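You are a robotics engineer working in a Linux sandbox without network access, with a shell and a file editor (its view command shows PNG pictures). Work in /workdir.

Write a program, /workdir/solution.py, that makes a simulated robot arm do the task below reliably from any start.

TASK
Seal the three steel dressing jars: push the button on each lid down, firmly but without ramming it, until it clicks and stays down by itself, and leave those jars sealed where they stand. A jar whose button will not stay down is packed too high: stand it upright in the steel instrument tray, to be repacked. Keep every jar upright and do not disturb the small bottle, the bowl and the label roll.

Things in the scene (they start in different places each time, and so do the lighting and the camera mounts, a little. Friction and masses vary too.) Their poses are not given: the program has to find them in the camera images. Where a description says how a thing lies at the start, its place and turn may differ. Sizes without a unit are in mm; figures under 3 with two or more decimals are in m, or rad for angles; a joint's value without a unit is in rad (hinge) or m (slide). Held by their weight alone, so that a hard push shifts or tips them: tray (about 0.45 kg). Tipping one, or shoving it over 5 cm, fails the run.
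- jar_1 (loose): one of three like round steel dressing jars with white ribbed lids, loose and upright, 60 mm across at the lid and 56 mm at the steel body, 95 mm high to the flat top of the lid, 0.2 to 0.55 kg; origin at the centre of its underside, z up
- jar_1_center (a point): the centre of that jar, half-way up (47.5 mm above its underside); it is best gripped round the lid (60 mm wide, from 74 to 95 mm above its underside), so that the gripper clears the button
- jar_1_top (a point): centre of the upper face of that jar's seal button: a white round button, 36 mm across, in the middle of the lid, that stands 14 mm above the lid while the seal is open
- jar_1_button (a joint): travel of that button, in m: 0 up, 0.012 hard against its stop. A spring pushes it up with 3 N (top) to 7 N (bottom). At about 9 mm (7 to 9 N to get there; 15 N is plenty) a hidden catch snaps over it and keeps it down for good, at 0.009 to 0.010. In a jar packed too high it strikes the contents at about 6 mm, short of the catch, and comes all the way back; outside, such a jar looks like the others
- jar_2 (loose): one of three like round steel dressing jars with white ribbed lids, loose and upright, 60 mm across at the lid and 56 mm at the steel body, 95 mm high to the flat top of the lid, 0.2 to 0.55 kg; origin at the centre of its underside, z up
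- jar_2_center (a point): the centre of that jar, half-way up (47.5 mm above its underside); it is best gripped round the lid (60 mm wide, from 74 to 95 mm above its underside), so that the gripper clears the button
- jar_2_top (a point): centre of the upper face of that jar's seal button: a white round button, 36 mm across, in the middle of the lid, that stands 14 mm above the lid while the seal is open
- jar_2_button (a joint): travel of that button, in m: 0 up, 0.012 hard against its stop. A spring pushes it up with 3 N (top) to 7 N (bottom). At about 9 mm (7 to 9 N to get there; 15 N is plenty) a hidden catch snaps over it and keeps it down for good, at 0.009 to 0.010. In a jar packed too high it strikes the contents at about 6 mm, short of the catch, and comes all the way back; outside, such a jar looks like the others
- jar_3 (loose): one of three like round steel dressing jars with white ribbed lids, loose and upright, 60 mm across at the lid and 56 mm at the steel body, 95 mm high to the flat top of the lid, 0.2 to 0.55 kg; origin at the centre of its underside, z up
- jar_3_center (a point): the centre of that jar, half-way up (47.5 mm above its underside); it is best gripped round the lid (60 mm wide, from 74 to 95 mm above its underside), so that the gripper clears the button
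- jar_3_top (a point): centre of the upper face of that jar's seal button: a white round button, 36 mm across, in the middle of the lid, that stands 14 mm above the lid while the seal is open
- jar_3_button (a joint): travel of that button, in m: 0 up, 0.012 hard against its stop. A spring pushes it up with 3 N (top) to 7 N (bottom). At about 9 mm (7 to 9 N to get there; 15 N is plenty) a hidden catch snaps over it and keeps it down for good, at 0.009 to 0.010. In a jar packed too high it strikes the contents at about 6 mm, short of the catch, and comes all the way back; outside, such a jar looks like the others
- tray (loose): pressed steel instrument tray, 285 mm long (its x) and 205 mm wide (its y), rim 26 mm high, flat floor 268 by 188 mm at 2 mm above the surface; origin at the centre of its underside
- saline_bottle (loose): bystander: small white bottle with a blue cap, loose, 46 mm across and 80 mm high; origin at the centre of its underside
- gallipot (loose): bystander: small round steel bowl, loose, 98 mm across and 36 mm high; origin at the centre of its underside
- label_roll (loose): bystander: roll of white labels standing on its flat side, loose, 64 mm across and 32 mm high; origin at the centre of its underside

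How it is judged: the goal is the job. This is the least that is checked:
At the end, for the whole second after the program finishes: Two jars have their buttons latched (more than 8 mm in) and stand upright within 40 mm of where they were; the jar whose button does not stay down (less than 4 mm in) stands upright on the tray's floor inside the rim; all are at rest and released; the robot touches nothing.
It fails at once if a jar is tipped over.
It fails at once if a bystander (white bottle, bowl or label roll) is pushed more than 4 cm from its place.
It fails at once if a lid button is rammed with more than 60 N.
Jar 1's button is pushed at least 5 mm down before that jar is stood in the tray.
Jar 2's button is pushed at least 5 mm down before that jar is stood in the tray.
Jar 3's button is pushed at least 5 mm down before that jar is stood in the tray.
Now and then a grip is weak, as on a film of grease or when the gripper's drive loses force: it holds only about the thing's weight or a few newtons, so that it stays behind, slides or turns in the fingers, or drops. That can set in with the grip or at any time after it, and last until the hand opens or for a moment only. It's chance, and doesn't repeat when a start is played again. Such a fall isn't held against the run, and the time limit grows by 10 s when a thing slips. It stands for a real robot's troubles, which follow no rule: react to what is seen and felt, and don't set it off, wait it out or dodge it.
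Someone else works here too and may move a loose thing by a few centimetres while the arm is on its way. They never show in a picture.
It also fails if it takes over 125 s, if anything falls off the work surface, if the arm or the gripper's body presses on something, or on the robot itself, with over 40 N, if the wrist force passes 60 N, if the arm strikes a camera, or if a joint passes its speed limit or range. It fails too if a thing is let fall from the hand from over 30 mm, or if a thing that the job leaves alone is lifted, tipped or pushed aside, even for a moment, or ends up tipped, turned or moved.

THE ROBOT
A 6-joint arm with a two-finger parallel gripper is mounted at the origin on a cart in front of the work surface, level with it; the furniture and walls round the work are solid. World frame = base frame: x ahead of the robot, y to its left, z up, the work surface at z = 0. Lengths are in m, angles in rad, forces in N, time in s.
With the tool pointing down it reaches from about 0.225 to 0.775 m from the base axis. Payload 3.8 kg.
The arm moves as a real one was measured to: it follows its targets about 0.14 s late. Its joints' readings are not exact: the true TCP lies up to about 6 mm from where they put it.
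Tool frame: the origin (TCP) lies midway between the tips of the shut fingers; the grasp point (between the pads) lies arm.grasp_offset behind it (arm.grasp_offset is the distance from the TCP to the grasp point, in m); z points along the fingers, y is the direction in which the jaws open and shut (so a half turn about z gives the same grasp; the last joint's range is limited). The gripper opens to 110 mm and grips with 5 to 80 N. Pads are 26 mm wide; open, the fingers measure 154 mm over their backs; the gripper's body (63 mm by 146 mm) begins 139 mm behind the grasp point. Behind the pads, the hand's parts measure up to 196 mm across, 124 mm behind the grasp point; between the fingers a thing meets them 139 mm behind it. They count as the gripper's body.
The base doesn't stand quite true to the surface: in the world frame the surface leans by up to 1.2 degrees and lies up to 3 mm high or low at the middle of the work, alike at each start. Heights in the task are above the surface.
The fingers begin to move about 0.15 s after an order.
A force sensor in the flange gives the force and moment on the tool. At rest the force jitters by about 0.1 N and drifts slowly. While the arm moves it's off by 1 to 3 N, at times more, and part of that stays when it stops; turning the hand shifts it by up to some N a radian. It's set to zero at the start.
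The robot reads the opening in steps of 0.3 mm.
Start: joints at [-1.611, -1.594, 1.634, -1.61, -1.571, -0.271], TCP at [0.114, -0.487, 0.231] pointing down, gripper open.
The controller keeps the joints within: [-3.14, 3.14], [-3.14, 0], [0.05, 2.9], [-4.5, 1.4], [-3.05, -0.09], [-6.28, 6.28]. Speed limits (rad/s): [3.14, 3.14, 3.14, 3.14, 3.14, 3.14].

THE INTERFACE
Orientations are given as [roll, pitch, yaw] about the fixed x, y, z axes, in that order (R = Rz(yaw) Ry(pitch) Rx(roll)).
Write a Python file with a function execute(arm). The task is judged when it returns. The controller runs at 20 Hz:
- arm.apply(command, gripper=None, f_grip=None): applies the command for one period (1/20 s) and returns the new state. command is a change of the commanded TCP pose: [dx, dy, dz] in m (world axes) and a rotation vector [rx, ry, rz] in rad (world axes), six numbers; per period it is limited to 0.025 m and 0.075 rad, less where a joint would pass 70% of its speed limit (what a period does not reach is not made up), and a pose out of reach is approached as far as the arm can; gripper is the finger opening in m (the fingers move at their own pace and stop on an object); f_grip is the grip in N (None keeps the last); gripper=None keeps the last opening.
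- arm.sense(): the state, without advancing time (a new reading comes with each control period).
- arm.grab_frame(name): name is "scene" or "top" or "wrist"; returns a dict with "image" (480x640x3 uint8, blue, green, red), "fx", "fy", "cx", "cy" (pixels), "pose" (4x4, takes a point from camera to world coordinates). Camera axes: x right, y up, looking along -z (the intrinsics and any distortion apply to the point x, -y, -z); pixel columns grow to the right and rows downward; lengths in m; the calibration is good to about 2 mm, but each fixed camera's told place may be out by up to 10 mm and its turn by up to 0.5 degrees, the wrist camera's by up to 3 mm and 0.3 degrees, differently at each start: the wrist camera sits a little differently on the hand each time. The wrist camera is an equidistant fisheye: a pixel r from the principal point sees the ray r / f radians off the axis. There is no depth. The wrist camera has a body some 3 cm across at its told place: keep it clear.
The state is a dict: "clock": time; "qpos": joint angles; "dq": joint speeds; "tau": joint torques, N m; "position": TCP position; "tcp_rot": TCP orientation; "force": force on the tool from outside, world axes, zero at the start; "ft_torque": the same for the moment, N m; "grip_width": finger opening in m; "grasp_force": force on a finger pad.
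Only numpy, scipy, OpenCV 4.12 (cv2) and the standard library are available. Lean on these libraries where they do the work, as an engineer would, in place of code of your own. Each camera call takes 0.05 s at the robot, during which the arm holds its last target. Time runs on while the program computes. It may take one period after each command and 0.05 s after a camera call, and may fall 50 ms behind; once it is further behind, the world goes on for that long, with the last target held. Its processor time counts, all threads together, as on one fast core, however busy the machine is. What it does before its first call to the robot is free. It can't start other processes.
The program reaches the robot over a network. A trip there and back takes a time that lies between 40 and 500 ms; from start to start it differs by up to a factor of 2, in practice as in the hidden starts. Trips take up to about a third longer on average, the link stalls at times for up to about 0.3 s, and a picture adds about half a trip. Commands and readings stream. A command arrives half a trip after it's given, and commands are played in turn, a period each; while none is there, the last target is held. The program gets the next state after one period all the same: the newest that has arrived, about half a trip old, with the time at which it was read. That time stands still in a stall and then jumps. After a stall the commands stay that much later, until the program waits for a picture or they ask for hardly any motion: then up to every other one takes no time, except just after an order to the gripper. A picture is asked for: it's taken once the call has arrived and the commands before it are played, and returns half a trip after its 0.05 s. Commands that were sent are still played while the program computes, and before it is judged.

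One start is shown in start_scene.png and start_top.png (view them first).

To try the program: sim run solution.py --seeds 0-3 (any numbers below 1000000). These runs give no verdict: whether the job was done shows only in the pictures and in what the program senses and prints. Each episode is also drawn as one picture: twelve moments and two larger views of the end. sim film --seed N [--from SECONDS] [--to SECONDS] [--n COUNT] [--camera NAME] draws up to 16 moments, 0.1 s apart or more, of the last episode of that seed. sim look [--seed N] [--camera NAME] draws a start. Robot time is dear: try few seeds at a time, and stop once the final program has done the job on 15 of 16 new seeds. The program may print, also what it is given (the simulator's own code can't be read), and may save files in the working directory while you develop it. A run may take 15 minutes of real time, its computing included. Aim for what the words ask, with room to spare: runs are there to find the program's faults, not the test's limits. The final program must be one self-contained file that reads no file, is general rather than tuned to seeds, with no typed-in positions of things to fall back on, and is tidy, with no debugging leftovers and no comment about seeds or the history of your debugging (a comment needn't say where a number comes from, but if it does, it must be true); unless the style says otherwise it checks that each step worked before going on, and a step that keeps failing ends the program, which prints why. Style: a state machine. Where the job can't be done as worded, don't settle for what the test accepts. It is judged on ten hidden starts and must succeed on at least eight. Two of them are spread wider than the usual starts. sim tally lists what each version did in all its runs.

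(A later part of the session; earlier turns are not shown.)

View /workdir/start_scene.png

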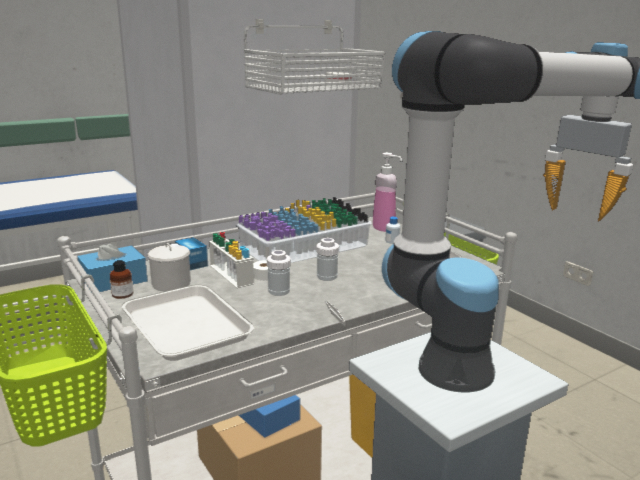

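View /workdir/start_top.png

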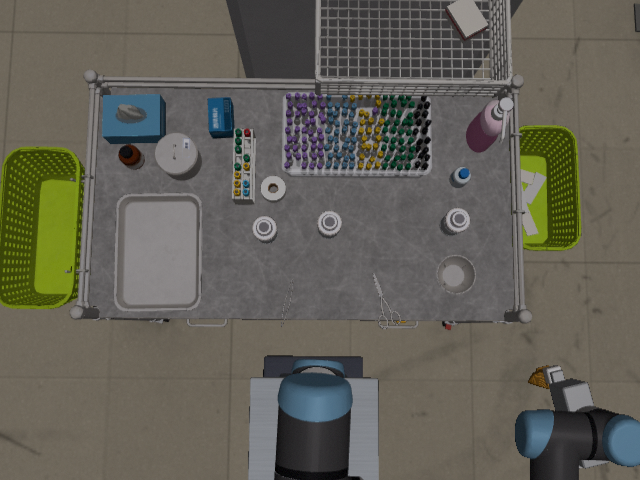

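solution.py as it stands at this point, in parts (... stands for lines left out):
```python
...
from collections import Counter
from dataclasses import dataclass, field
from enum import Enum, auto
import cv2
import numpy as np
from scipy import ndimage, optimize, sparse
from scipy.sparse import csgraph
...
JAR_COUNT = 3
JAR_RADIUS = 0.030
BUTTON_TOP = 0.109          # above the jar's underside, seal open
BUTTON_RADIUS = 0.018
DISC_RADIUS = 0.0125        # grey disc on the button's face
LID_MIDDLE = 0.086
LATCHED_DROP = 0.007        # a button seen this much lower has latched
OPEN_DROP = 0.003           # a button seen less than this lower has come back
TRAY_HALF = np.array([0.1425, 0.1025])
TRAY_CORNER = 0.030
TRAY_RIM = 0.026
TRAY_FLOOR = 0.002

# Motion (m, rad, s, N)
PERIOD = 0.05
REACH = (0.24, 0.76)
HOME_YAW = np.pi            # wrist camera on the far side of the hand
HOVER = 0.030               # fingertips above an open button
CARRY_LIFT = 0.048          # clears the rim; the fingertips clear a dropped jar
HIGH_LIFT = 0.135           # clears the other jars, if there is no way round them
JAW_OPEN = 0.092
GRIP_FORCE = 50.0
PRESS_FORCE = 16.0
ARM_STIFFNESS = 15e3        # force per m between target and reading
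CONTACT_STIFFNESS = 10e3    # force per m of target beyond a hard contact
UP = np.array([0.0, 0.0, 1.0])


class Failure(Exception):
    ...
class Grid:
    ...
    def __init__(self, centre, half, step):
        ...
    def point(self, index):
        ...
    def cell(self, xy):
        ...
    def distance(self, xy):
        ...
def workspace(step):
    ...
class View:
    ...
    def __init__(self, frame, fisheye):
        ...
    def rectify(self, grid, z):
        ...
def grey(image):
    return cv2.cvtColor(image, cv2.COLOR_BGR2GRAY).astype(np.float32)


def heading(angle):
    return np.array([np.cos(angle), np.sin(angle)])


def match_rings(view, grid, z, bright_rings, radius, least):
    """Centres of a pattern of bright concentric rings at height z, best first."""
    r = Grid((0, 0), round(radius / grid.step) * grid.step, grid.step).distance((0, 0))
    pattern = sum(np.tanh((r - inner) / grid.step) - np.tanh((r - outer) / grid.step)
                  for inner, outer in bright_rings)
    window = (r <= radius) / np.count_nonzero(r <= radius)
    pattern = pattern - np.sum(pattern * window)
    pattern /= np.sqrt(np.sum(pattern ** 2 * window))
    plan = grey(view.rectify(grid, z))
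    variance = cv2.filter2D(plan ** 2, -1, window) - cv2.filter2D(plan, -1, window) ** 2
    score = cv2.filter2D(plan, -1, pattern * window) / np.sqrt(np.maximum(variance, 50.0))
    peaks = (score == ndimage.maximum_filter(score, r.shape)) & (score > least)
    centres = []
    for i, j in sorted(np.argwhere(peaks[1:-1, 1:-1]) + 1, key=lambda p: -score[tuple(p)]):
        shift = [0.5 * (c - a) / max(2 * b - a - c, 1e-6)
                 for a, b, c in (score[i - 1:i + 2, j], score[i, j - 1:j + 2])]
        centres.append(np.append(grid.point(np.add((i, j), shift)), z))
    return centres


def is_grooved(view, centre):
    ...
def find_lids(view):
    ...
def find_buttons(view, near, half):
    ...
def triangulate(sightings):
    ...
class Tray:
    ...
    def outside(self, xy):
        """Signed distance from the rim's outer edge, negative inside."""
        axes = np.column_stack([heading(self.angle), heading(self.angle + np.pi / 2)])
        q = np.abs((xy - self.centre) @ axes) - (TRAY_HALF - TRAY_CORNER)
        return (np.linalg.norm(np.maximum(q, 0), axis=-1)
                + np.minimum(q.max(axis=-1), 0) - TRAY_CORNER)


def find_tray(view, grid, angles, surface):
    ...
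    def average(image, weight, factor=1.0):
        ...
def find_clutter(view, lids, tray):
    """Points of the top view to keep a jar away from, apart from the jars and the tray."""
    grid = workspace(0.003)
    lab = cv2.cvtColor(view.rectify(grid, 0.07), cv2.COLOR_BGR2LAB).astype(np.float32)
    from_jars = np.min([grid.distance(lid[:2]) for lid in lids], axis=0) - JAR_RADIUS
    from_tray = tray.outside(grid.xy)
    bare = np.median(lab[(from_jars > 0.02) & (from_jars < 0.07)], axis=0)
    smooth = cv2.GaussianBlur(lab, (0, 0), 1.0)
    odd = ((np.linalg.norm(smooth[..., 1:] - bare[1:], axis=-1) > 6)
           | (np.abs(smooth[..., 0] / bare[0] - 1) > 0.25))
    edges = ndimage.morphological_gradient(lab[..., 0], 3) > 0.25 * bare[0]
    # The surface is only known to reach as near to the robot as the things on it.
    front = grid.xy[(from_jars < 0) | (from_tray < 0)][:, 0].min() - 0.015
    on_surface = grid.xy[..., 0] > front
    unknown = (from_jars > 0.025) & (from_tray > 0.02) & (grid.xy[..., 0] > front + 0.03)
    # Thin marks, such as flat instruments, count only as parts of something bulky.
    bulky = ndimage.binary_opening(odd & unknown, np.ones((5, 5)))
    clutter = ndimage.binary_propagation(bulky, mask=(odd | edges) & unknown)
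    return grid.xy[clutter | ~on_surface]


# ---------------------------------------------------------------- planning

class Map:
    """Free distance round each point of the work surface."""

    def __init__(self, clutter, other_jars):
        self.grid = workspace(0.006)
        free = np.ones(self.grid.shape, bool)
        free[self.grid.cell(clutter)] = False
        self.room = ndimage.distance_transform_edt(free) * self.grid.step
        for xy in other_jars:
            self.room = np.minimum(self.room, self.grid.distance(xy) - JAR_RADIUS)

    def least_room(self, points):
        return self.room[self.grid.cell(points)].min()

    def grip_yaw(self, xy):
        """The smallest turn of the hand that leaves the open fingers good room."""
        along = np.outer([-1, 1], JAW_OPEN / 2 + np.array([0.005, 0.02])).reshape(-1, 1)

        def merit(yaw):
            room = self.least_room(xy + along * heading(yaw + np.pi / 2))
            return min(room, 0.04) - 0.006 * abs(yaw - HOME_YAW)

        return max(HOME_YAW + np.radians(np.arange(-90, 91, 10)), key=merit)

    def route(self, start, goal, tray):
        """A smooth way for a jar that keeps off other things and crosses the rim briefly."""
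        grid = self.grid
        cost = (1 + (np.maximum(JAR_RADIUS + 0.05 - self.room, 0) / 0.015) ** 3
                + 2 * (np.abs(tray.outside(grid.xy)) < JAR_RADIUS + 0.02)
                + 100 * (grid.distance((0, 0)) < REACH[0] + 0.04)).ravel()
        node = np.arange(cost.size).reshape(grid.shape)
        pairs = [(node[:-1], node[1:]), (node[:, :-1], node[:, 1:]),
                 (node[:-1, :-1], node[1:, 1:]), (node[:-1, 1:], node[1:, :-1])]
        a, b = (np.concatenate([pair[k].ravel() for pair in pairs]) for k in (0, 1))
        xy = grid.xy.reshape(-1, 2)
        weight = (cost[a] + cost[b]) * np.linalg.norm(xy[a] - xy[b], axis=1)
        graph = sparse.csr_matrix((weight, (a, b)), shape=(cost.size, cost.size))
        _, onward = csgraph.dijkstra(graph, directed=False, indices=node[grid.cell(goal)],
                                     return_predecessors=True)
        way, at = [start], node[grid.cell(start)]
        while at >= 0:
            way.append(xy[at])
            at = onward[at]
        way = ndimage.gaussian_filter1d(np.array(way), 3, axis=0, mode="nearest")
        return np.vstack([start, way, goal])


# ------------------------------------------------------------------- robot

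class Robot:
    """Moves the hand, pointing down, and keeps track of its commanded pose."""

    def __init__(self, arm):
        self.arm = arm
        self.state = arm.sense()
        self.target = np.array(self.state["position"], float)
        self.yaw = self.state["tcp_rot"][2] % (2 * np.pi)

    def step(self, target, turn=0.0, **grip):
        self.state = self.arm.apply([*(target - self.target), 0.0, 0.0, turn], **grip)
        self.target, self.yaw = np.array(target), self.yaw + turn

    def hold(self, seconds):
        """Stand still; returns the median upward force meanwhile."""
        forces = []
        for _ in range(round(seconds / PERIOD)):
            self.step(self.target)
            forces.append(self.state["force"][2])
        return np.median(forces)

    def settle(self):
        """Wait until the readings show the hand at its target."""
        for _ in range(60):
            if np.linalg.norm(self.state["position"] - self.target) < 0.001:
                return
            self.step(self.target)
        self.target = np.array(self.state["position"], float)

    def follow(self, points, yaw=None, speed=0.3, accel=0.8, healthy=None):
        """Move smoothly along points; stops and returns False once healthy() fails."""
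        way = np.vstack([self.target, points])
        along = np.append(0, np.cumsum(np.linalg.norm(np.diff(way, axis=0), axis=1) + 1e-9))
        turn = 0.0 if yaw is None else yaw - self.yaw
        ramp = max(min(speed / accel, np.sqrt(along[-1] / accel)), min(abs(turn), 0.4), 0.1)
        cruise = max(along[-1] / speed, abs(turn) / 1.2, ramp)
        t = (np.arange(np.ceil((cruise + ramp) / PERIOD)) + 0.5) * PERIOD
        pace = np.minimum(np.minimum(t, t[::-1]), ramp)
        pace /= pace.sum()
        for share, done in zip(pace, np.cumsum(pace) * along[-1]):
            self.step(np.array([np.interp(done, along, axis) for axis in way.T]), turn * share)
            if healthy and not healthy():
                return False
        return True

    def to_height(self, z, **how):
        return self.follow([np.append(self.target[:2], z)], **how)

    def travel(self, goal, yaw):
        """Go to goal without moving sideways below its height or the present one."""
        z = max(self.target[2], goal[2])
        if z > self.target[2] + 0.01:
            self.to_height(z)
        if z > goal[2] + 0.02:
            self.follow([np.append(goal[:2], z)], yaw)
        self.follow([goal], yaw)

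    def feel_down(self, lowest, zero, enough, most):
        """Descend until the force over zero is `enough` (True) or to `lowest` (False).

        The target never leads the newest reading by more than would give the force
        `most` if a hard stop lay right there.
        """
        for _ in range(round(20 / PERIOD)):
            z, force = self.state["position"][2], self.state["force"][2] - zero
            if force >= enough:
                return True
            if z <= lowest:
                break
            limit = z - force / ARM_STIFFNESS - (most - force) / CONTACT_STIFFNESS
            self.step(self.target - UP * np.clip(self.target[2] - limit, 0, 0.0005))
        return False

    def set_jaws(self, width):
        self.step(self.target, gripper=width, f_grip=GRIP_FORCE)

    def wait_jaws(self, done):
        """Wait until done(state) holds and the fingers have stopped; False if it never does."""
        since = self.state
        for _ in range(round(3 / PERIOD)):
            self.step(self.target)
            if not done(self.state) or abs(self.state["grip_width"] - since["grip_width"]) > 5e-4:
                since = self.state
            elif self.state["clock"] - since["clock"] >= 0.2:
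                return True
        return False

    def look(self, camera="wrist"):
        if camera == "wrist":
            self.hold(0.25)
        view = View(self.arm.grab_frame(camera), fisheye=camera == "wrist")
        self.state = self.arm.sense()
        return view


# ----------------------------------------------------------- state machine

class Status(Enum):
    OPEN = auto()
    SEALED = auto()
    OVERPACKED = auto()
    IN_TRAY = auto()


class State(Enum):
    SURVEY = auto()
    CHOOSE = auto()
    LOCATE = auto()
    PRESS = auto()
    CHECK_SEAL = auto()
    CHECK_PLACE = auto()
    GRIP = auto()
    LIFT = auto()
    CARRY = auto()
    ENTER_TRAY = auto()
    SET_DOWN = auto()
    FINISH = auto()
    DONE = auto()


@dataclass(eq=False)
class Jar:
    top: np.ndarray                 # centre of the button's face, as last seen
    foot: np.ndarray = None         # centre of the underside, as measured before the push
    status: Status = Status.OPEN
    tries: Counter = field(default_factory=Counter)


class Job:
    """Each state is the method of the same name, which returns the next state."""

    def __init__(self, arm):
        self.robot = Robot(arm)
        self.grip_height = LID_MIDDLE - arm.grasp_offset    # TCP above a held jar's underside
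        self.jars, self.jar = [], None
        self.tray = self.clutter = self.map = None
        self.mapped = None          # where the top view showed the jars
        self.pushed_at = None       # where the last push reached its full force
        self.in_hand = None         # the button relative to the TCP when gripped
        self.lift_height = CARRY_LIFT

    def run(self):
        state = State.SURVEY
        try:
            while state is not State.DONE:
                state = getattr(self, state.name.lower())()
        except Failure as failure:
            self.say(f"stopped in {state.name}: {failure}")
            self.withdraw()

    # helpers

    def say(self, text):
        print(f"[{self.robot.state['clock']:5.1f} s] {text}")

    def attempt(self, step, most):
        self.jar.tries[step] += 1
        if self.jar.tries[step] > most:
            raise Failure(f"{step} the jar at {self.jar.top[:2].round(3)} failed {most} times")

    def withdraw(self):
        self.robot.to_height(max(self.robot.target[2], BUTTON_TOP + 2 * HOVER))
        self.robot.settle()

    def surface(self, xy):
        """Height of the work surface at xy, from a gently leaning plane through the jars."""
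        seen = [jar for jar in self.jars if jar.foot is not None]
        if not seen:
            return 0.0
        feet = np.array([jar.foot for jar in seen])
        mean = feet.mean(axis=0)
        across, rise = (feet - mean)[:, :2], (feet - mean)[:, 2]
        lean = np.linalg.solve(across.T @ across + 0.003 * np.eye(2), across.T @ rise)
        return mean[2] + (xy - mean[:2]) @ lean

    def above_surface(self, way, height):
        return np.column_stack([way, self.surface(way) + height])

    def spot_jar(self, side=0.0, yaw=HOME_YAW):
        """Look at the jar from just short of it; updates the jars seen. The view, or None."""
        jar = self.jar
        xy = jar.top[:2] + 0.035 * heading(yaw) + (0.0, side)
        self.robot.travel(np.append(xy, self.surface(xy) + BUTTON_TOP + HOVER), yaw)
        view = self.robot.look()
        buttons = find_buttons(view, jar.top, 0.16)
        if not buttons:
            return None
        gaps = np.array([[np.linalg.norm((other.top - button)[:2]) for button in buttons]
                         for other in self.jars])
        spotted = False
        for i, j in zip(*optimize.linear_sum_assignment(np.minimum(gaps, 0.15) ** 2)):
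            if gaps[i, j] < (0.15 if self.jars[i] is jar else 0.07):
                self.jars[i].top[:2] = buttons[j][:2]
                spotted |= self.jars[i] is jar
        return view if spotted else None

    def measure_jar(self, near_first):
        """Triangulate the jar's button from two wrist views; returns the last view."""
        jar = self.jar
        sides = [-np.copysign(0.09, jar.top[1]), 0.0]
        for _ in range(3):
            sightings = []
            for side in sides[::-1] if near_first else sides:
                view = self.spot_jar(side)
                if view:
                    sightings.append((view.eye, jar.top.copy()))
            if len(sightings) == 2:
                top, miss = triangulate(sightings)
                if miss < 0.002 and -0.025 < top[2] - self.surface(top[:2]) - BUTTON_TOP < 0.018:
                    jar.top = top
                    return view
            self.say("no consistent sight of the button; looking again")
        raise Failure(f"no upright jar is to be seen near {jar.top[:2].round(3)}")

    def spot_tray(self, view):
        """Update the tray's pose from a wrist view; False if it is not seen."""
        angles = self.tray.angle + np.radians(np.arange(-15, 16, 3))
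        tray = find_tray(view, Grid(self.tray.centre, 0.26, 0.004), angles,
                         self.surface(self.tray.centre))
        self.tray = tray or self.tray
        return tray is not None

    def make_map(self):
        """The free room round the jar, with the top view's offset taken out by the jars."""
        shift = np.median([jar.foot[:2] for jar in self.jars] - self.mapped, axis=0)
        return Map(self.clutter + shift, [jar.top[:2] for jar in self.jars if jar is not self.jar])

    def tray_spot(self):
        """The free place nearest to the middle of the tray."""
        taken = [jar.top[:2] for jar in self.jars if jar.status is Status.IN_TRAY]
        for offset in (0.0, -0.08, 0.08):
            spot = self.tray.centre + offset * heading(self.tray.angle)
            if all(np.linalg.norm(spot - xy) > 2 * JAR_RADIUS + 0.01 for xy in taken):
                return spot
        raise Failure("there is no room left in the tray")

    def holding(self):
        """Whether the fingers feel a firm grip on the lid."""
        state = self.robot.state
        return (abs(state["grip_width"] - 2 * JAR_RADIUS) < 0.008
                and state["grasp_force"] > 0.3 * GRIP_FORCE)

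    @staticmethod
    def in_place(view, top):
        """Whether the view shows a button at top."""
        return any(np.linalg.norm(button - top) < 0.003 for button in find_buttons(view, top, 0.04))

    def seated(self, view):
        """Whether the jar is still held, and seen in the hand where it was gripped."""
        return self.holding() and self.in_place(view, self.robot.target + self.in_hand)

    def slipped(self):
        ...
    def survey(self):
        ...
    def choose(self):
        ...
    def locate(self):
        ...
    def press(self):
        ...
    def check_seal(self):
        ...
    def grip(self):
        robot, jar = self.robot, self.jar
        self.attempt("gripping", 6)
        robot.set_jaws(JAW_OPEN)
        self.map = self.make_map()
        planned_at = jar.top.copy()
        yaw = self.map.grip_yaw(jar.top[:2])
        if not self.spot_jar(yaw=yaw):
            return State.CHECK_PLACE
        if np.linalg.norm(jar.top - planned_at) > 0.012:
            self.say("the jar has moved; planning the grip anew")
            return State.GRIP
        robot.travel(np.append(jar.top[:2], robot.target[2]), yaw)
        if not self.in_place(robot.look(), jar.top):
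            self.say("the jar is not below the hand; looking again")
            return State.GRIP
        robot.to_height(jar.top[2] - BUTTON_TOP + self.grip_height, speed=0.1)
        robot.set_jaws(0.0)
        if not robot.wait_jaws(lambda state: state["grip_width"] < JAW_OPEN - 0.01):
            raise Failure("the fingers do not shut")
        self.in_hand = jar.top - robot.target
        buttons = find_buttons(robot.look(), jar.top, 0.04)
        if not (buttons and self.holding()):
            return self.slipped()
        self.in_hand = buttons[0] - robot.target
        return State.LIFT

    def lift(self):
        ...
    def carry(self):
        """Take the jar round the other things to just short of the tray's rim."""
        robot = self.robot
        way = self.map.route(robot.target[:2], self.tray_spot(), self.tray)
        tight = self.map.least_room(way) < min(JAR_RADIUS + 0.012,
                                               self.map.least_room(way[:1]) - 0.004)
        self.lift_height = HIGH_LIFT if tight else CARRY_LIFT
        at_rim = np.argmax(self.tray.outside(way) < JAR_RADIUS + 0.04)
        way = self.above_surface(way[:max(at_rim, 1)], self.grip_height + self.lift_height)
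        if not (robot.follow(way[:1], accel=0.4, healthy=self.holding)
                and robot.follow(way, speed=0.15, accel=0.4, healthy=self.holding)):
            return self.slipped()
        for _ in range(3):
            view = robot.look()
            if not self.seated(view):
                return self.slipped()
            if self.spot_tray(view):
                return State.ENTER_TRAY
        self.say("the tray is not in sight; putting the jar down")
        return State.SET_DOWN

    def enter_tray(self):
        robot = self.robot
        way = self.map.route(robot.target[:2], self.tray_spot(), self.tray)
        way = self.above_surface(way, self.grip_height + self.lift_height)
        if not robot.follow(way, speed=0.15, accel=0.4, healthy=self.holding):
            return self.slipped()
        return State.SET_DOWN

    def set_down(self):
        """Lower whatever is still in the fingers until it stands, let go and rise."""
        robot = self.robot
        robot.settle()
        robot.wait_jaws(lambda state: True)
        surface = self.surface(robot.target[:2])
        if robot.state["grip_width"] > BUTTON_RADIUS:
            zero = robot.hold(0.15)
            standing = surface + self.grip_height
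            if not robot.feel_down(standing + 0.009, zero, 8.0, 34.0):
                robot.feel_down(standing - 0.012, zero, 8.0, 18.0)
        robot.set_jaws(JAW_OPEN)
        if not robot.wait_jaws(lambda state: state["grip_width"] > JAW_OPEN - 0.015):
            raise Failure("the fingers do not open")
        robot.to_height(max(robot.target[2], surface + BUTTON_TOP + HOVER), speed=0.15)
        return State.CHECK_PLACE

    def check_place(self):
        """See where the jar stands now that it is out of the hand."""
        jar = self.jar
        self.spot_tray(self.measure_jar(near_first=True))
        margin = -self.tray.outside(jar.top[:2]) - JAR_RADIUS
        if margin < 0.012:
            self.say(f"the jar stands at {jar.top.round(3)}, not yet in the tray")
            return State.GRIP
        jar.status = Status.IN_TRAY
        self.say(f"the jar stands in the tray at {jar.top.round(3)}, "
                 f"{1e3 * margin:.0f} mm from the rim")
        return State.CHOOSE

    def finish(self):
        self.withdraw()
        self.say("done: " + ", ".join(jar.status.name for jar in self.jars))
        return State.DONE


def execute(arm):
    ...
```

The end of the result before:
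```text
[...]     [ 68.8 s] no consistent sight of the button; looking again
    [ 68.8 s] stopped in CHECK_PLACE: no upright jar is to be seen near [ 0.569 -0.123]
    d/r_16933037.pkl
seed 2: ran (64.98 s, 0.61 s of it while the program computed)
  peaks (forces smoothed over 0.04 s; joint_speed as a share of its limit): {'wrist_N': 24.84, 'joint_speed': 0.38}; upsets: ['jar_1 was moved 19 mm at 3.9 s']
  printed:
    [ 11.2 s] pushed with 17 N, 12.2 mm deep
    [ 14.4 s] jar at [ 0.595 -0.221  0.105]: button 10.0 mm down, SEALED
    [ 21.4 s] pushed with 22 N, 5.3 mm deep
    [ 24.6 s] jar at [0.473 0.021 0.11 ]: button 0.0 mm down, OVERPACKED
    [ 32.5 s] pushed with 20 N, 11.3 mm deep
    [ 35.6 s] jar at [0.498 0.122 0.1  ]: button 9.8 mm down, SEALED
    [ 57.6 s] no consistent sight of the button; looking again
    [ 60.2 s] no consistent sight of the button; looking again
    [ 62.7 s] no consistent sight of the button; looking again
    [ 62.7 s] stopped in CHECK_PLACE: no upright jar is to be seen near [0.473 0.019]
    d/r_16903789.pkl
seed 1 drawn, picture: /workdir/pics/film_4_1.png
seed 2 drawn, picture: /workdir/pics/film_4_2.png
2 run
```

```bash
cd /workdir; cat > show.py <<'E'
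import pickle,sys,cv2,numpy as np
L,F=pickle.load(open(sys.argv[1],'rb'));a,b=float(sys.argv[2]),float(sys.argv[3]);k=int(sys.argv[4])
for p,g,s in [l for l in L if a<=l[2]['clock']<=b][::k]: print('%.2f'%s['clock'],(p*1e3).round(0),(s['position']*1e3).round(1),s['force'].round(1),'w %.1f g %.1f'%(s['grip_width']*1e3,s['grasp_force']))
I=[cv2.putText(f['image'].copy(),'%.1f'%f['t'],(10,460),0,1,(0,255,255),2) for f in F if a<=f['t']<=b][:9];I+=[I[0]*0]*(-len(I)%3)
cv2.imwrite('m1.png',np.vstack([np.hstack(I[i:i+3]) for i in range(0,len(I),3)]))
E
python3 show.py d/r_16933037.pkl 40 60 5
```

View /workdir/m1.png

View /workdir/pics/film_4_1.png

```text
40.01 [504. -47. 143.] [479.4  15.7 142. ] [ 0.1  5.7 -1.2] w 45.8 g 0.0
40.26 [ 530. -112.  144.] [490.  -10.5 142.4] [0.9 8.4 0.9] w 91.6 g 0.0
40.50 [ 542. -143.  144.] [514.1 -69.9 143.3] [ 0.7  6.1 -0.7] w 92.0 g 0.0
40.76 [ 543. -143.  144.] [ 536.2 -126.5  143.7] [0.9 6.5 0.1] w 92.0 g 0.0
41.46 [ 553. -135.  144.] [ 542.8 -143.5  143.9] [-0.6  6.7  0.7] w 92.0 g 0.0
41.72 [ 569. -123.  144.] [ 547.4 -140.   143.9] [-2.   6.1  0. ] w 92.0 g 0.0
42.38 [ 569. -123.  144.] [ 568.9 -123.3  143.9] [-0.7  6.1  0.5] w 92.0 g 0.0
42.66 [ 569. -123.  125.] [ 568.9 -123.3  143.9] [-1.   6.3  0.4] w 92.0 g 0.0
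42.91 [ 569. -123.  100.] [ 569.  -123.3  131.9] [-0.3  6.3  0.5] w 92.0 g 0.0
43.14 [ 569. -123.   76.] [ 568.9 -123.3  109.6] [-1.   6.6  0.6] w 92.0 g 0.0
43.40 [ 569. -123.   72.] [ 569.  -123.3   85.3] [-1.5  5.5  0.5] w 92.0 g 0.0
43.66 [ 569. -123.   72.] [ 568.8 -123.2   72.2] [-0.5  6.2  0.3] w 85.3 g 0.0
43.91 [ 569. -123.   72.] [ 568.9 -123.2   71.9] [-1.5  6.7  3.8] w 56.2 g 49.9
44.15 [ 569. -123.   72.] [ 568.9 -123.2   71.9] [-1.4  7.2  3.9] w 56.2 g 49.9
44.84 [ 569. -123.   75.] [ 568.9 -123.2   71.9] [-1.4  6.9  4. ] w 56.2 g 49.9
45.08 [ 569. -123.   85.] [ 568.6 -123.1   72.5] [-1.   6.6 -5.2] w 56.2 g 50.0
45.34 [ 569. -123.   86.] [ 568.7 -123.2   82.3] [-0.4  6.3 -4.3] w 56.2 g 50.0
46.02 [ 569. -123.   93.] [ 568.6 -123.1   85.3] [-0.4  6.2 -5.3] w 56.2 g 50.0
46.25 [ 569. -123.  116.] [ 568.5 -123.1   87.9] [-0.7  6.1 -5.5] w 56.2 g 50.0
46.52 [ 568. -122.  120.] [ 568.7 -123.2  107.9] [-1.   6.8 -3.7] w 56.2 g 50.0
46.77 [ 557. -103.  120.] [ 568.5 -122.8  118.7] [-0.   5.5 -4.6] w 56.2 g 50.0
47.00 [533. -75. 119.] [ 562.4 -112.1  119.2] [ 0.3  5.9 -4. ] w 56.2 g 50.0
47.26 [507. -49. 119.] [542.  -85.2 119. ] [ 0.1  6.4 -3.4] w 56.2 g 50.0
47.52 [480. -22. 119.] [515.7 -57.8 118.7] [ 1.1  6.4 -4. ] w 56.2 g 50.0
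47.77 [454.   4. 118.] [489.7 -31.7 118.4] [-0.2  7.4 -3.9] w 56.2 g 50.0
48.00 [429.  31. 118.] [465.3  -7.3 118.1] [ 0.2  5.4 -3. ] w 56.2 g 50.0
48.27 [409.  62. 118.] [437.9  20.9 117.8] [-0.2  5.  -4.3] w 56.2 g 50.0
48.50 [404.  98. 117.] [416.8  47.9 117.4] [-1.   6.1 -4.2] w 56.2 g 50.0
48.76 [405. 135. 117.] [405.2  83.4 117. ] [ 0.5  6.  -5. ] w 56.2 g 50.0
49.01 [412. 168. 116.] [404.4 120.1 116.6] [ 0.1  5.8 -3.2] w 55.3 g 35.9
49.27 [414. 180. 116.] [409.3 156.2 116.2] [-0.4  6.  -4.3] w 54.4 g 50.1
50.01 [414. 180. 116.] [414.1 180.  115.8] [-0.6  5.7 -4.3] w 54.4 g 50.1
50.26 [419. 191. 116.] [414.1 180.  115.8] [-0.5  5.3 -4. ] w 54.4 g 50.1
50.51 [422. 225. 116.] [416.7 185.2 115.7] [-1.2  4.5 -4.1] w 54.4 g 50.1
50.76 [422. 261. 115.] [421.1 210.6 115.5] [-0.8  4.9 -5.4] w 54.4 g 50.1
51.01 [431. 297. 115.] [421.9 246.7 115.1] [-0.9  5.9 -4. ] w 54.4 g 50.1
51.25 [453. 325. 115.] [425.4 281.7 114.7] [-1.5  6.3 -5.7] w 54.4 g 50.1
51.51 [467. 342. 114.] [443.8 314.  114.4] [ 0.1  4.5 -4.1] w 54.4 g 50.1
51.76 [468. 344. 114.] [462.9 336.4 113.9] [-0.2  7.4 -3.8] w 54.4 g 50.1
52.01 [468. 344. 114.] [467.5 343.5 113.8] [-0.9  5.7 -4.4] w 54.4 g 50.1
52.26 [468. 344. 114.] [467.7 343.9 113.8] [-0.6  5.7 -4.5] w 54.4 g 50.1
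52.51 [468. 344. 113.] [467.7 343.9 113.8] [-1.2  5.7 -4.6] w 54.4 g 50.1
52.75 [468. 344. 111.] [467.7 343.9 113.6] [-0.9  5.8 -4.3] w 54.4 g 50.1
53.00 [468. 344. 109.] [467.7 343.9 111.4] [-0.9  6.4 -4.1] w 54.4 g 50.1
53.26 [468. 344. 107.] [467.7 343.9 109.3] [-0.4  6.4 -4.3] w 54.4 g 50.1
53.50 [468. 344. 105.] [467.7 343.9 107.1] [-0.8  6.5 -4.4] w 54.4 g 50.1
53.75 [468. 344. 102.] [467.7 343.9 105.1] [-0.8  6.4 -3.9] w 54.4 g 50.1
54.01 [468. 344. 100.] [467.7 343.9 102.9] [-0.7  6.4 -3.8] w 54.4 g 50.1
54.23 [468. 344.  98.] [467.7 343.9 101.1] [-0.9  6.5 -3.8] w 54.4 g 50.1
54.51 [468. 344.  96.] [467.7 343.9  98.7] [-0.6  6.5 -3.8] w 54.4 g 50.1
54.75 [468. 344.  94.] [467.7 343.9  96.8] [-0.6  6.3 -4.4] w 54.4 g 50.1
55.00 [468. 344.  92.] [467.7 343.9  94.6] [-0.3  6.6 -4.1] w 54.4 g 50.1
55.26 [468. 344.  90.] [467.7 343.9  92.5] [-0.6  6.8 -4.3] w 54.4 g 50.1
55.50 [468. 344.  88.] [467.7 343.9  90.4] [-0.7  6.6 -4.1] w 54.4 g 50.1
55.76 [468. 344.  86.] [467.7 343.9  88.2] [-0.8  6.5 -3.9] w 54.4 g 50.1
56.01 [468. 344.  84.] [467.7 343.9  86.1] [-0.5  6.3 -4.2] w 54.4 g 50.1
56.26 [468. 344.  82.] [467.7 343.9  84.1] [ 0.   6.2 -4.2] w 54.4 g 50.1
56.51 [468. 344.  79.] [467.7 343.9  81.8] [-0.4  6.2 -4.3] w 54.4 g 50.1
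56.76 [468. 344.  77.] [467.7 343.9  79.9] [-0.4  6.6 -4. ] w 54.4 g 50.1
56.99 [468. 344.  75.] [467.7 343.9  77.8] [-0.9  6.1 -4.1] w 54.4 g 50.1
57.26 [468. 344.  73.] [467.7 343.9  75.6] [-0.4  6.9 -5. ] w 54.4 g 50.1
57.51 [468. 344.  72.] [467.7 343.9  73.4] [-0.5  6.5 -3.9] w 54.4 g 50.1
57.75 [468. 344.  71.] [468.  344.   72.5] [-2.   5.6  4.9] w 54.4 g 50.1
58.01 [468. 344.  71.] [468.4 344.2  72.2] [-4.1  4.6 14.2] w 54.4 g 50.0
58.25 [468. 344.  71.] [468.  344.   71.2] [-0.4  6.6  0.6] w 89.4 g 0.0
58.51 [468. 344.  71.] [468.  344.   71.1] [-1.   6.5  0.6] w 92.0 g 0.0
58.73 [468. 344.  75.] [468.  344.   71.1] [-0.2  6.7  0.6] w 92.0 g 0.0
58.99 [468. 344. 108.] [467.9 344.   71.5] [-0.7  6.2 -0.3] w 92.0 g 0.0
59.24 [468. 344. 137.] [468.  344.   92.1] [-1.4  7.2 -1. ] w 92.0 g 0.0
59.51 [470. 329. 138.] [468.2 344.1 128.2] [0.2 6.8 1.1] w 92.0 g 0.0
59.74 [478. 271. 139.] [468.7 339.6 137.8] [-0.8  8.6  0.1] w 92.0 g 0.0
60.00 [489. 198. 140.] [474.6 299.  138.7] [-0.5  7.6 -0.7] w 92.0 g 0.0
```

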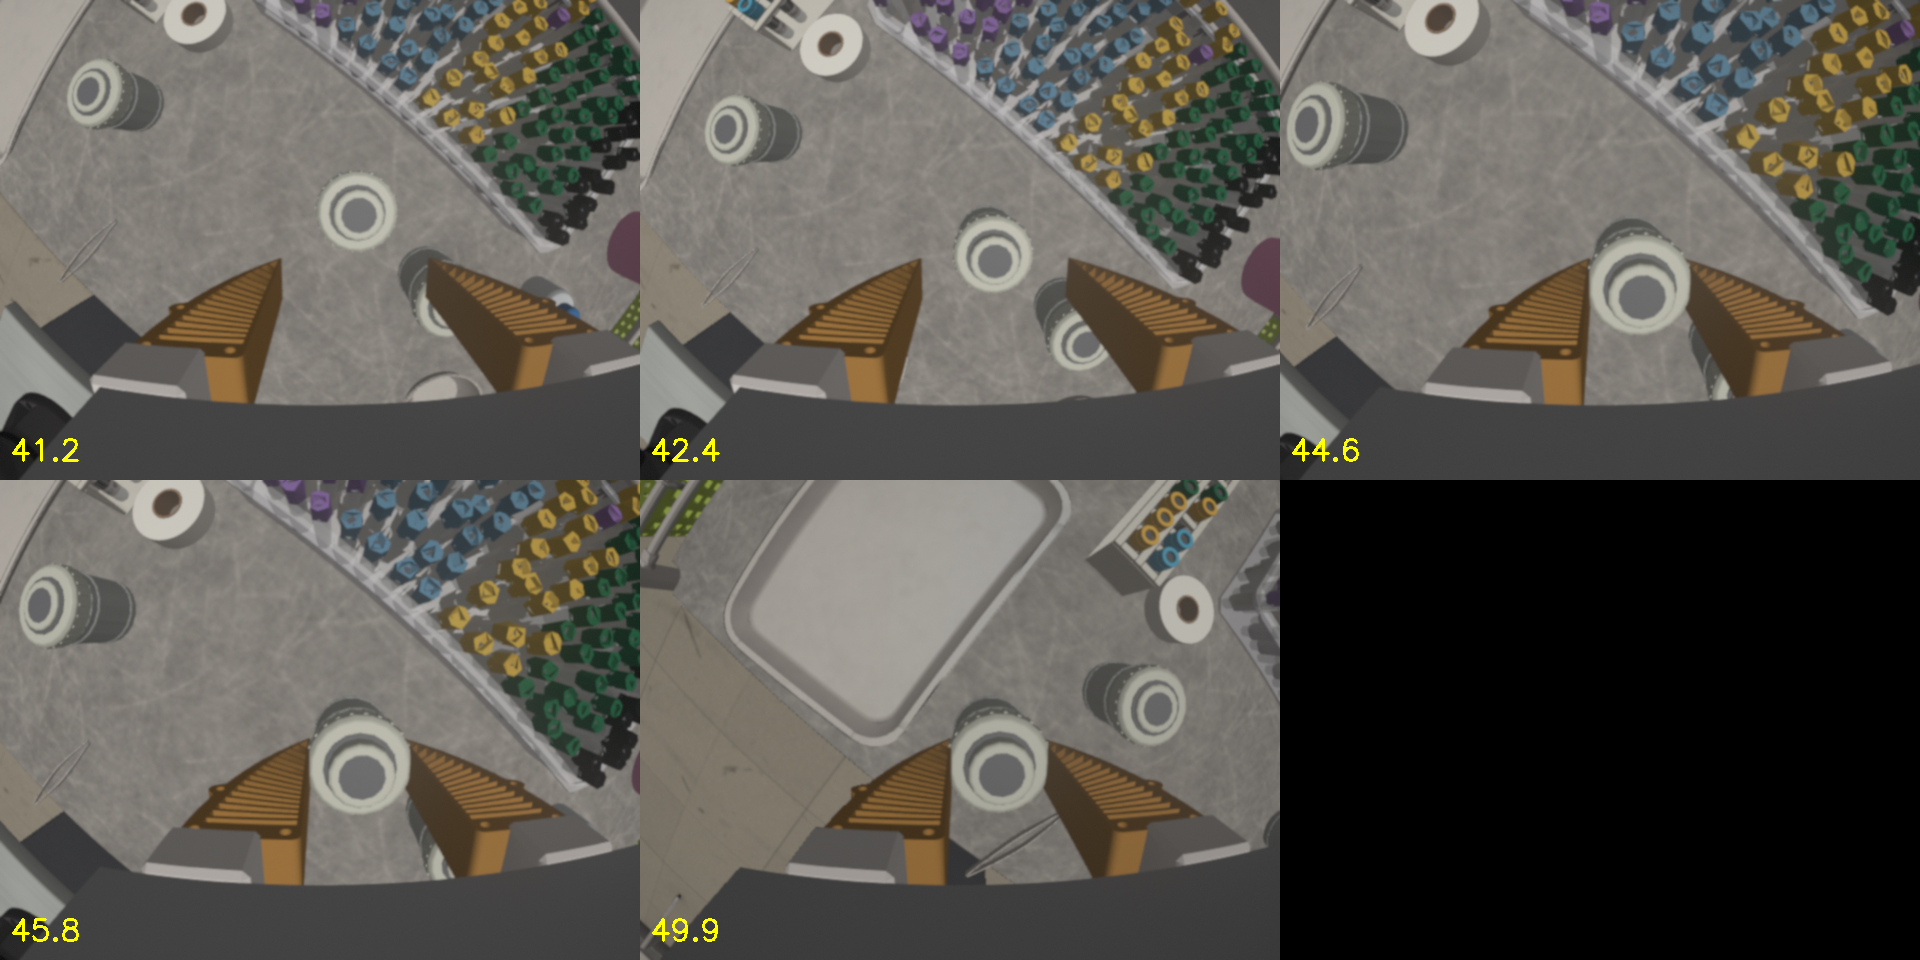

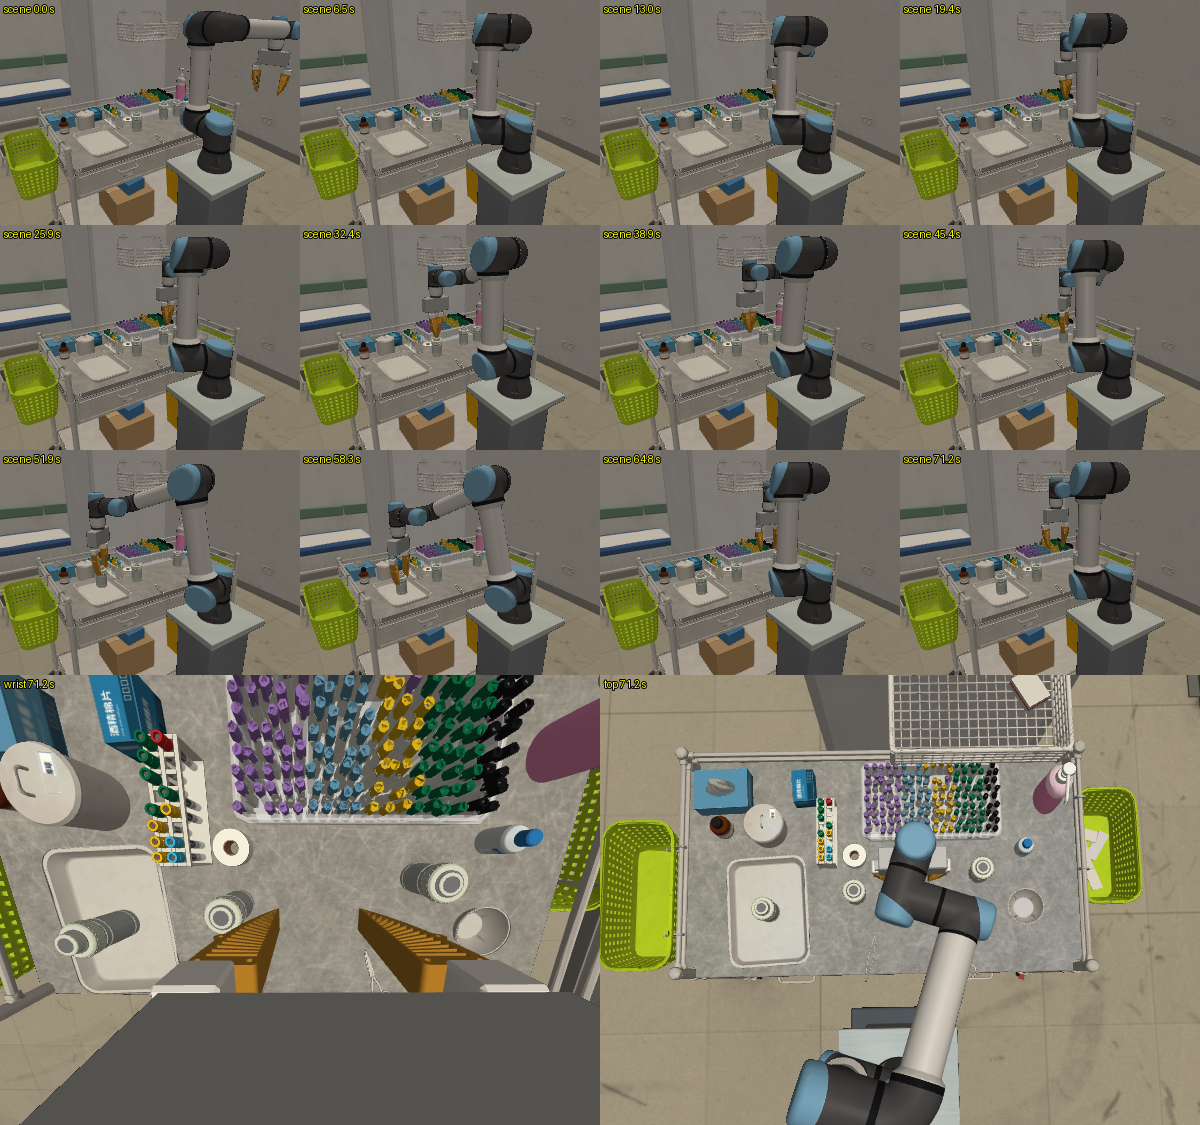

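```bash
cd /workdir; cat > ed.py <<'E'
s=open('solution.py').read()
def sub(a,b,new):
    global s
    i=s.index(a);j=s.index(b,i);s=s[:i]+new+s[j:]
def rep(a,b):
    global s
    assert a in s,a
    s=s.replace(a,b)
rep("CARRY_LIFT = 0.048","CARRY_LIFT = 0.055")
rep("GRIP_FORCE = 50.0","GRIP_FORCE = 45.0")
rep('''def match_rings''','''def axes(angle):
    return np.column_stack([heading(angle), heading(angle + np.pi / 2)])


def match_rings''')
rep('''        axes = np.column_stack([heading(self.angle), heading(self.angle + np.pi / 2)])
''','')
rep("self.centre) @ axes)","self.centre) @ axes(self.angle))")
rep('''    def route(''','''    def free_spot(self, xy, tray):
        """The place nearest to xy where a jar stands clear of the rim and of other things."""
        free = ((self.room > JAR_RADIUS + 0.025)
                & (np.abs(tray.outside(self.grid.xy)) > JAR_RADIUS + 0.025))
        if free[self.grid.cell(xy)]:
            return xy
        return self.grid.xy[free][self.grid.distance(xy)[free].argmin()]

    def route(''')
sub('    def holding','    @staticmethod','''    def holding(self):
        """Whether the fingers feel a firm grip on the lid; if so, notes where the jar is."""
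        state = self.robot.state
        firm = (abs(state["grip_width"] - 2 * JAR_RADIUS) < 0.011
                and state["grasp_force"] > 0.3 * GRIP_FORCE)
        if firm:
            self.jar.top[:2] = state["position"][:2]
        return firm

''')
rep('''        return self.holding() and self.in_place(view, self.robot.target + self.in_hand)
''','''        offset = np.append(axes(self.robot.yaw) @ self.in_hand[:2], self.in_hand[2])
        return self.holding() and self.in_place(view, self.robot.target + offset)
''')
rep('''        self.in_hand = jar.top - robot.target
''','')
rep('''        self.in_hand = buttons[0] - robot.target
''','''        offset = buttons[0] - robot.target
        self.in_hand = np.append(offset[:2] @ axes(robot.yaw), offset[2])
''')
rep("robot.follow(way, speed=0.15, accel=0.4, healthy=self.holding)):","robot.follow(way, HOME_YAW, speed=0.15, accel=0.4, healthy=self.holding)):")
rep("speed=0.15, accel=0.4","**GENTLY")
rep("way[:1], accel=0.4,","way[:1], **GENTLY,")
rep("JAW_OPEN = 0.092\n",'GENTLY = {"speed": 0.15, "accel": 0.4}\nJAW_OPEN = 0.092\n')
sub('    def set_down','    def check_place','''    def set_down(self):
        """Lower whatever is still in the fingers on to a clear place until it stands."""
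        robot = self.robot
        robot.settle()
        robot.wait_jaws(lambda state: True)
        aloft = robot.target[2] > self.surface(robot.target[:2]) + BUTTON_TOP + 0.004
        if aloft and self.loaded():
            spot = self.map.free_spot(robot.target[:2], self.tray)
            robot.follow([np.append(spot, robot.target[2])], self.map.grip_yaw(spot), **GENTLY)
            robot.settle()
        if self.loaded():
            self.jar.top[:2] = robot.target[:2]
            zero = robot.hold(0.15)
            standing = self.surface(robot.target[:2]) + self.grip_height
            landed = (robot.feel_down(standing + 0.010, zero, 8.0, 34.0, self.loaded)
                      or robot.feel_down(standing - 0.012, zero, 8.0, 18.0, self.loaded))
            if not landed:
                self.say("the jar slid in the fingers on the way down")
        return State.RELEASE

    def release(self):
        robot = self.robot
        robot.set_jaws(JAW_OPEN)
        if not robot.wait_jaws(lambda state: state["grip_width"] > JAW_OPEN - 0.015):
            raise Failure("the fingers do not open")
        clear = self.surface(robot.target[:2]) + BUTTON_TOP + HOVER
        robot.to_height(max(robot.target[2], clear), speed=0.15)
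        robot.set_jaws(0.0)
        return State.CHECK_PLACE

''')
rep("    SET_DOWN = auto()\n","    SET_DOWN = auto()\n    RELEASE = auto()\n    CHECK_PLACE = auto()\n")
rep("    CHECK_PLACE = auto()\n    GRIP","    GRIP")
rep("    def holding",'''    def loaded(self):
        """Whether anything is between the fingers."""
        return self.robot.state["grip_width"] > BUTTON_RADIUS

    def holding''')
rep("zero, enough, most):","zero, enough, most, healthy=None):")
rep("            if z <= lowest:\n","            if z <= lowest or (healthy and not healthy()):\n")
rep('''`most` if a hard stop lay right there.''','''`most` if a hard stop lay right there. Also gives up once healthy() fails.''')
open('solution.py','w').write(s)
E
python3 ed.py; cat solution.py wrap.txt > dbg.py; sim run dbg.py --seeds 101-106
```

```text
seed 101: ran (60.02 s, 0.78 s of it while the program computed)
  peaks (forces smoothed over 0.04 s; joint_speed as a share of its limit): {'wrist_N': 25.94, 'joint_speed': 0.21}
  printed:
    [ 11.0 s] pushed with 18 N, 13.8 mm deep
    [ 14.3 s] jar at [ 0.478 -0.38   0.108]: button 9.6 mm down, SEALED
    [ 21.8 s] pushed with 19 N, 6.6 mm deep
    [ 24.9 s] jar at [ 0.544 -0.088  0.113]: button 0.1 mm down, OVERPACKED
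    [ 32.9 s] pushed with 23 N, 12.1 mm deep
    [ 36.1 s] jar at [0.406 0.137 0.1  ]: button 10.1 mm down, SEALED
    [ 57.7 s] the jar stands in the tray at [0.469 0.348 0.111], 72 mm from the rim
    [ 58.5 s] done: SEALED, IN_TRAY, SEALED
    d/r_17405160.pkl
seed 102: ran (59.79 s, 0.8 s of it while the program computed)
  peaks (forces smoothed over 0.04 s; joint_speed as a share of its limit): {'wrist_N': 26.59, 'joint_speed': 0.2}; upsets: ['jar_1 was moved 26 mm at 15.0 s']
  printed:
    [ 11.0 s] pushed with 17 N, 10.2 mm deep
    [ 14.2 s] jar at [ 0.555 -0.352  0.105]: button 9.4 mm down, SEALED
    [ 21.1 s] pushed with 18 N, 3.6 mm deep
    [ 24.2 s] jar at [ 0.578 -0.19   0.112]: button -0.2 mm down, OVERPACKED
    [ 32.0 s] pushed with 22 N, 8.7 mm deep
    [ 35.1 s] jar at [ 0.4   -0.009  0.098]: button 9.5 mm down, SEALED
    [ 57.4 s] the jar stands in the tray at [0.461 0.349 0.108], 71 mm from the rim
    [ 58.3 s] done: SEALED, IN_TRAY, SEALED
    d/r_17435394.pkl
seed 103: ran (65.24 s, 0.87 s of it while the program computed)
  peaks (forces smoothed over 0.04 s; joint_speed as a share of its limit): {'wrist_N': 23.05, 'joint_speed': 0.26}; upsets: ['jar_1 was moved 18 mm at 3.1 s']
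  printed:
    [ 12.0 s] pushed with 20 N, 11.7 mm deep
    [ 15.2 s] jar at [ 0.488 -0.123  0.103]: button 9.5 mm down, SEALED
    [ 23.6 s] pushed with 20 N, 11.2 mm deep
    [ 26.9 s] jar at [0.506 0.036 0.101]: button 9.6 mm down, SEALED
    [ 34.0 s] pushed with 19 N, 5.6 mm deep
    [ 37.2 s] jar at [ 0.579 -0.136  0.113]: button -0.2 mm down, OVERPACKED
    [ 62.8 s] the jar stands in the tray at [0.481 0.351 0.111], 72 mm from the rim
    [ 63.7 s] done: SEALED, SEALED, IN_TRAY
    d/r_17426468.pkl
seed 104: ran (65.97 s, 0.97 s of it while the program computed)
  peaks (forces smoothed over 0.04 s; joint_speed as a share of its limit): {'wrist_N': 24.54, 'joint_speed': 0.25}
  printed:
    [ 12.0 s] pushed with 21 N, 13.8 mm deep
    [ 15.4 s] jar at [ 0.419 -0.23   0.105]: button 10.0 mm down, SEALED
    [ 23.6 s] pushed with 21 N, 6.9 mm deep
    [ 26.9 s] jar at [ 0.472 -0.046  0.113]: button 0.3 mm down, OVERPACKED
    [ 36.2 s] pushed with 19 N, 12.3 mm deep
    [ 39.6 s] jar at [0.576 0.068 0.102]: button 9.9 mm down, SEALED
    [ 63.5 s] the jar stands in the tray at [0.493 0.409 0.111], 71 mm from the rim
    [ 64.4 s] done: SEALED, IN_TRAY, SEALED
    d/r_17442794.pkl
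seed 105: ran (69.77 s, 0.84 s of it while the program computed)
  peaks (forces smoothed over 0.04 s; joint_speed as a share of its limit): {'wrist_N': 25.4, 'joint_speed': 0.25}; upsets: ['tray was moved 29 mm at 52.2 s']
  printed:
    [ 12.9 s] pushed with 18 N, 13.1 mm deep
    [ 16.5 s] jar at [ 0.481 -0.349  0.107]: button 9.4 mm down, SEALED
    [ 26.9 s] pushed with 20 N, 11.9 mm deep
    [ 30.4 s] jar at [ 0.441 -0.063  0.102]: button 9.5 mm down, SEALED
    [ 38.9 s] pushed with 18 N, 6.1 mm deep
    [ 42.4 s] jar at [0.576 0.005 0.113]: button -0.5 mm down, OVERPACKED
    [ 67.1 s] the jar stands in the tray at [0.477 0.406 0.111], 71 mm from the rim
    [ 68.2 s] done: IN_TRAY, SEALED, SEALED
    d/r_17511809.pkl
seed 106: ran (66.72 s, 0.99 s of it while the program computed)
  peaks (forces smoothed over 0.04 s; joint_speed as a share of its limit): {'wrist_N': 21.67, 'joint_speed': 0.22}
  printed:
    [ 12.0 s] pushed with 20 N, 13.1 mm deep
    [ 15.3 s] jar at [ 0.506 -0.233  0.105]: button 9.9 mm down, SEALED
    [ 23.3 s] pushed with 19 N, 6.3 mm deep
    [ 26.6 s] jar at [ 0.581 -0.054  0.113]: button 0.0 mm down, OVERPACKED
    [ 35.6 s] pushed with 19 N, 12.6 mm deep
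    [ 38.9 s] jar at [0.574 0.101 0.102]: button 9.7 mm down, SEALED
    [ 64.2 s] the jar stands in the tray at [0.497 0.405 0.112], 72 mm from the rim
    [ 65.2 s] done: IN_TRAY, SEALED, SEALED
    d/r_17526233.pkl
seed 101 drawn, picture: /workdir/pics/film_10_101.png
seed 102 drawn, picture: /workdir/pics/film_10_102.png
seed 103 drawn, picture: /workdir/pics/film_10_103.png
seed 104 drawn, picture: /workdir/pics/film_10_104.png
seed 105 drawn, picture: /workdir/pics/film_10_105.png
seed 106 drawn, picture: /workdir/pics/film_10_106.png
6 run
```

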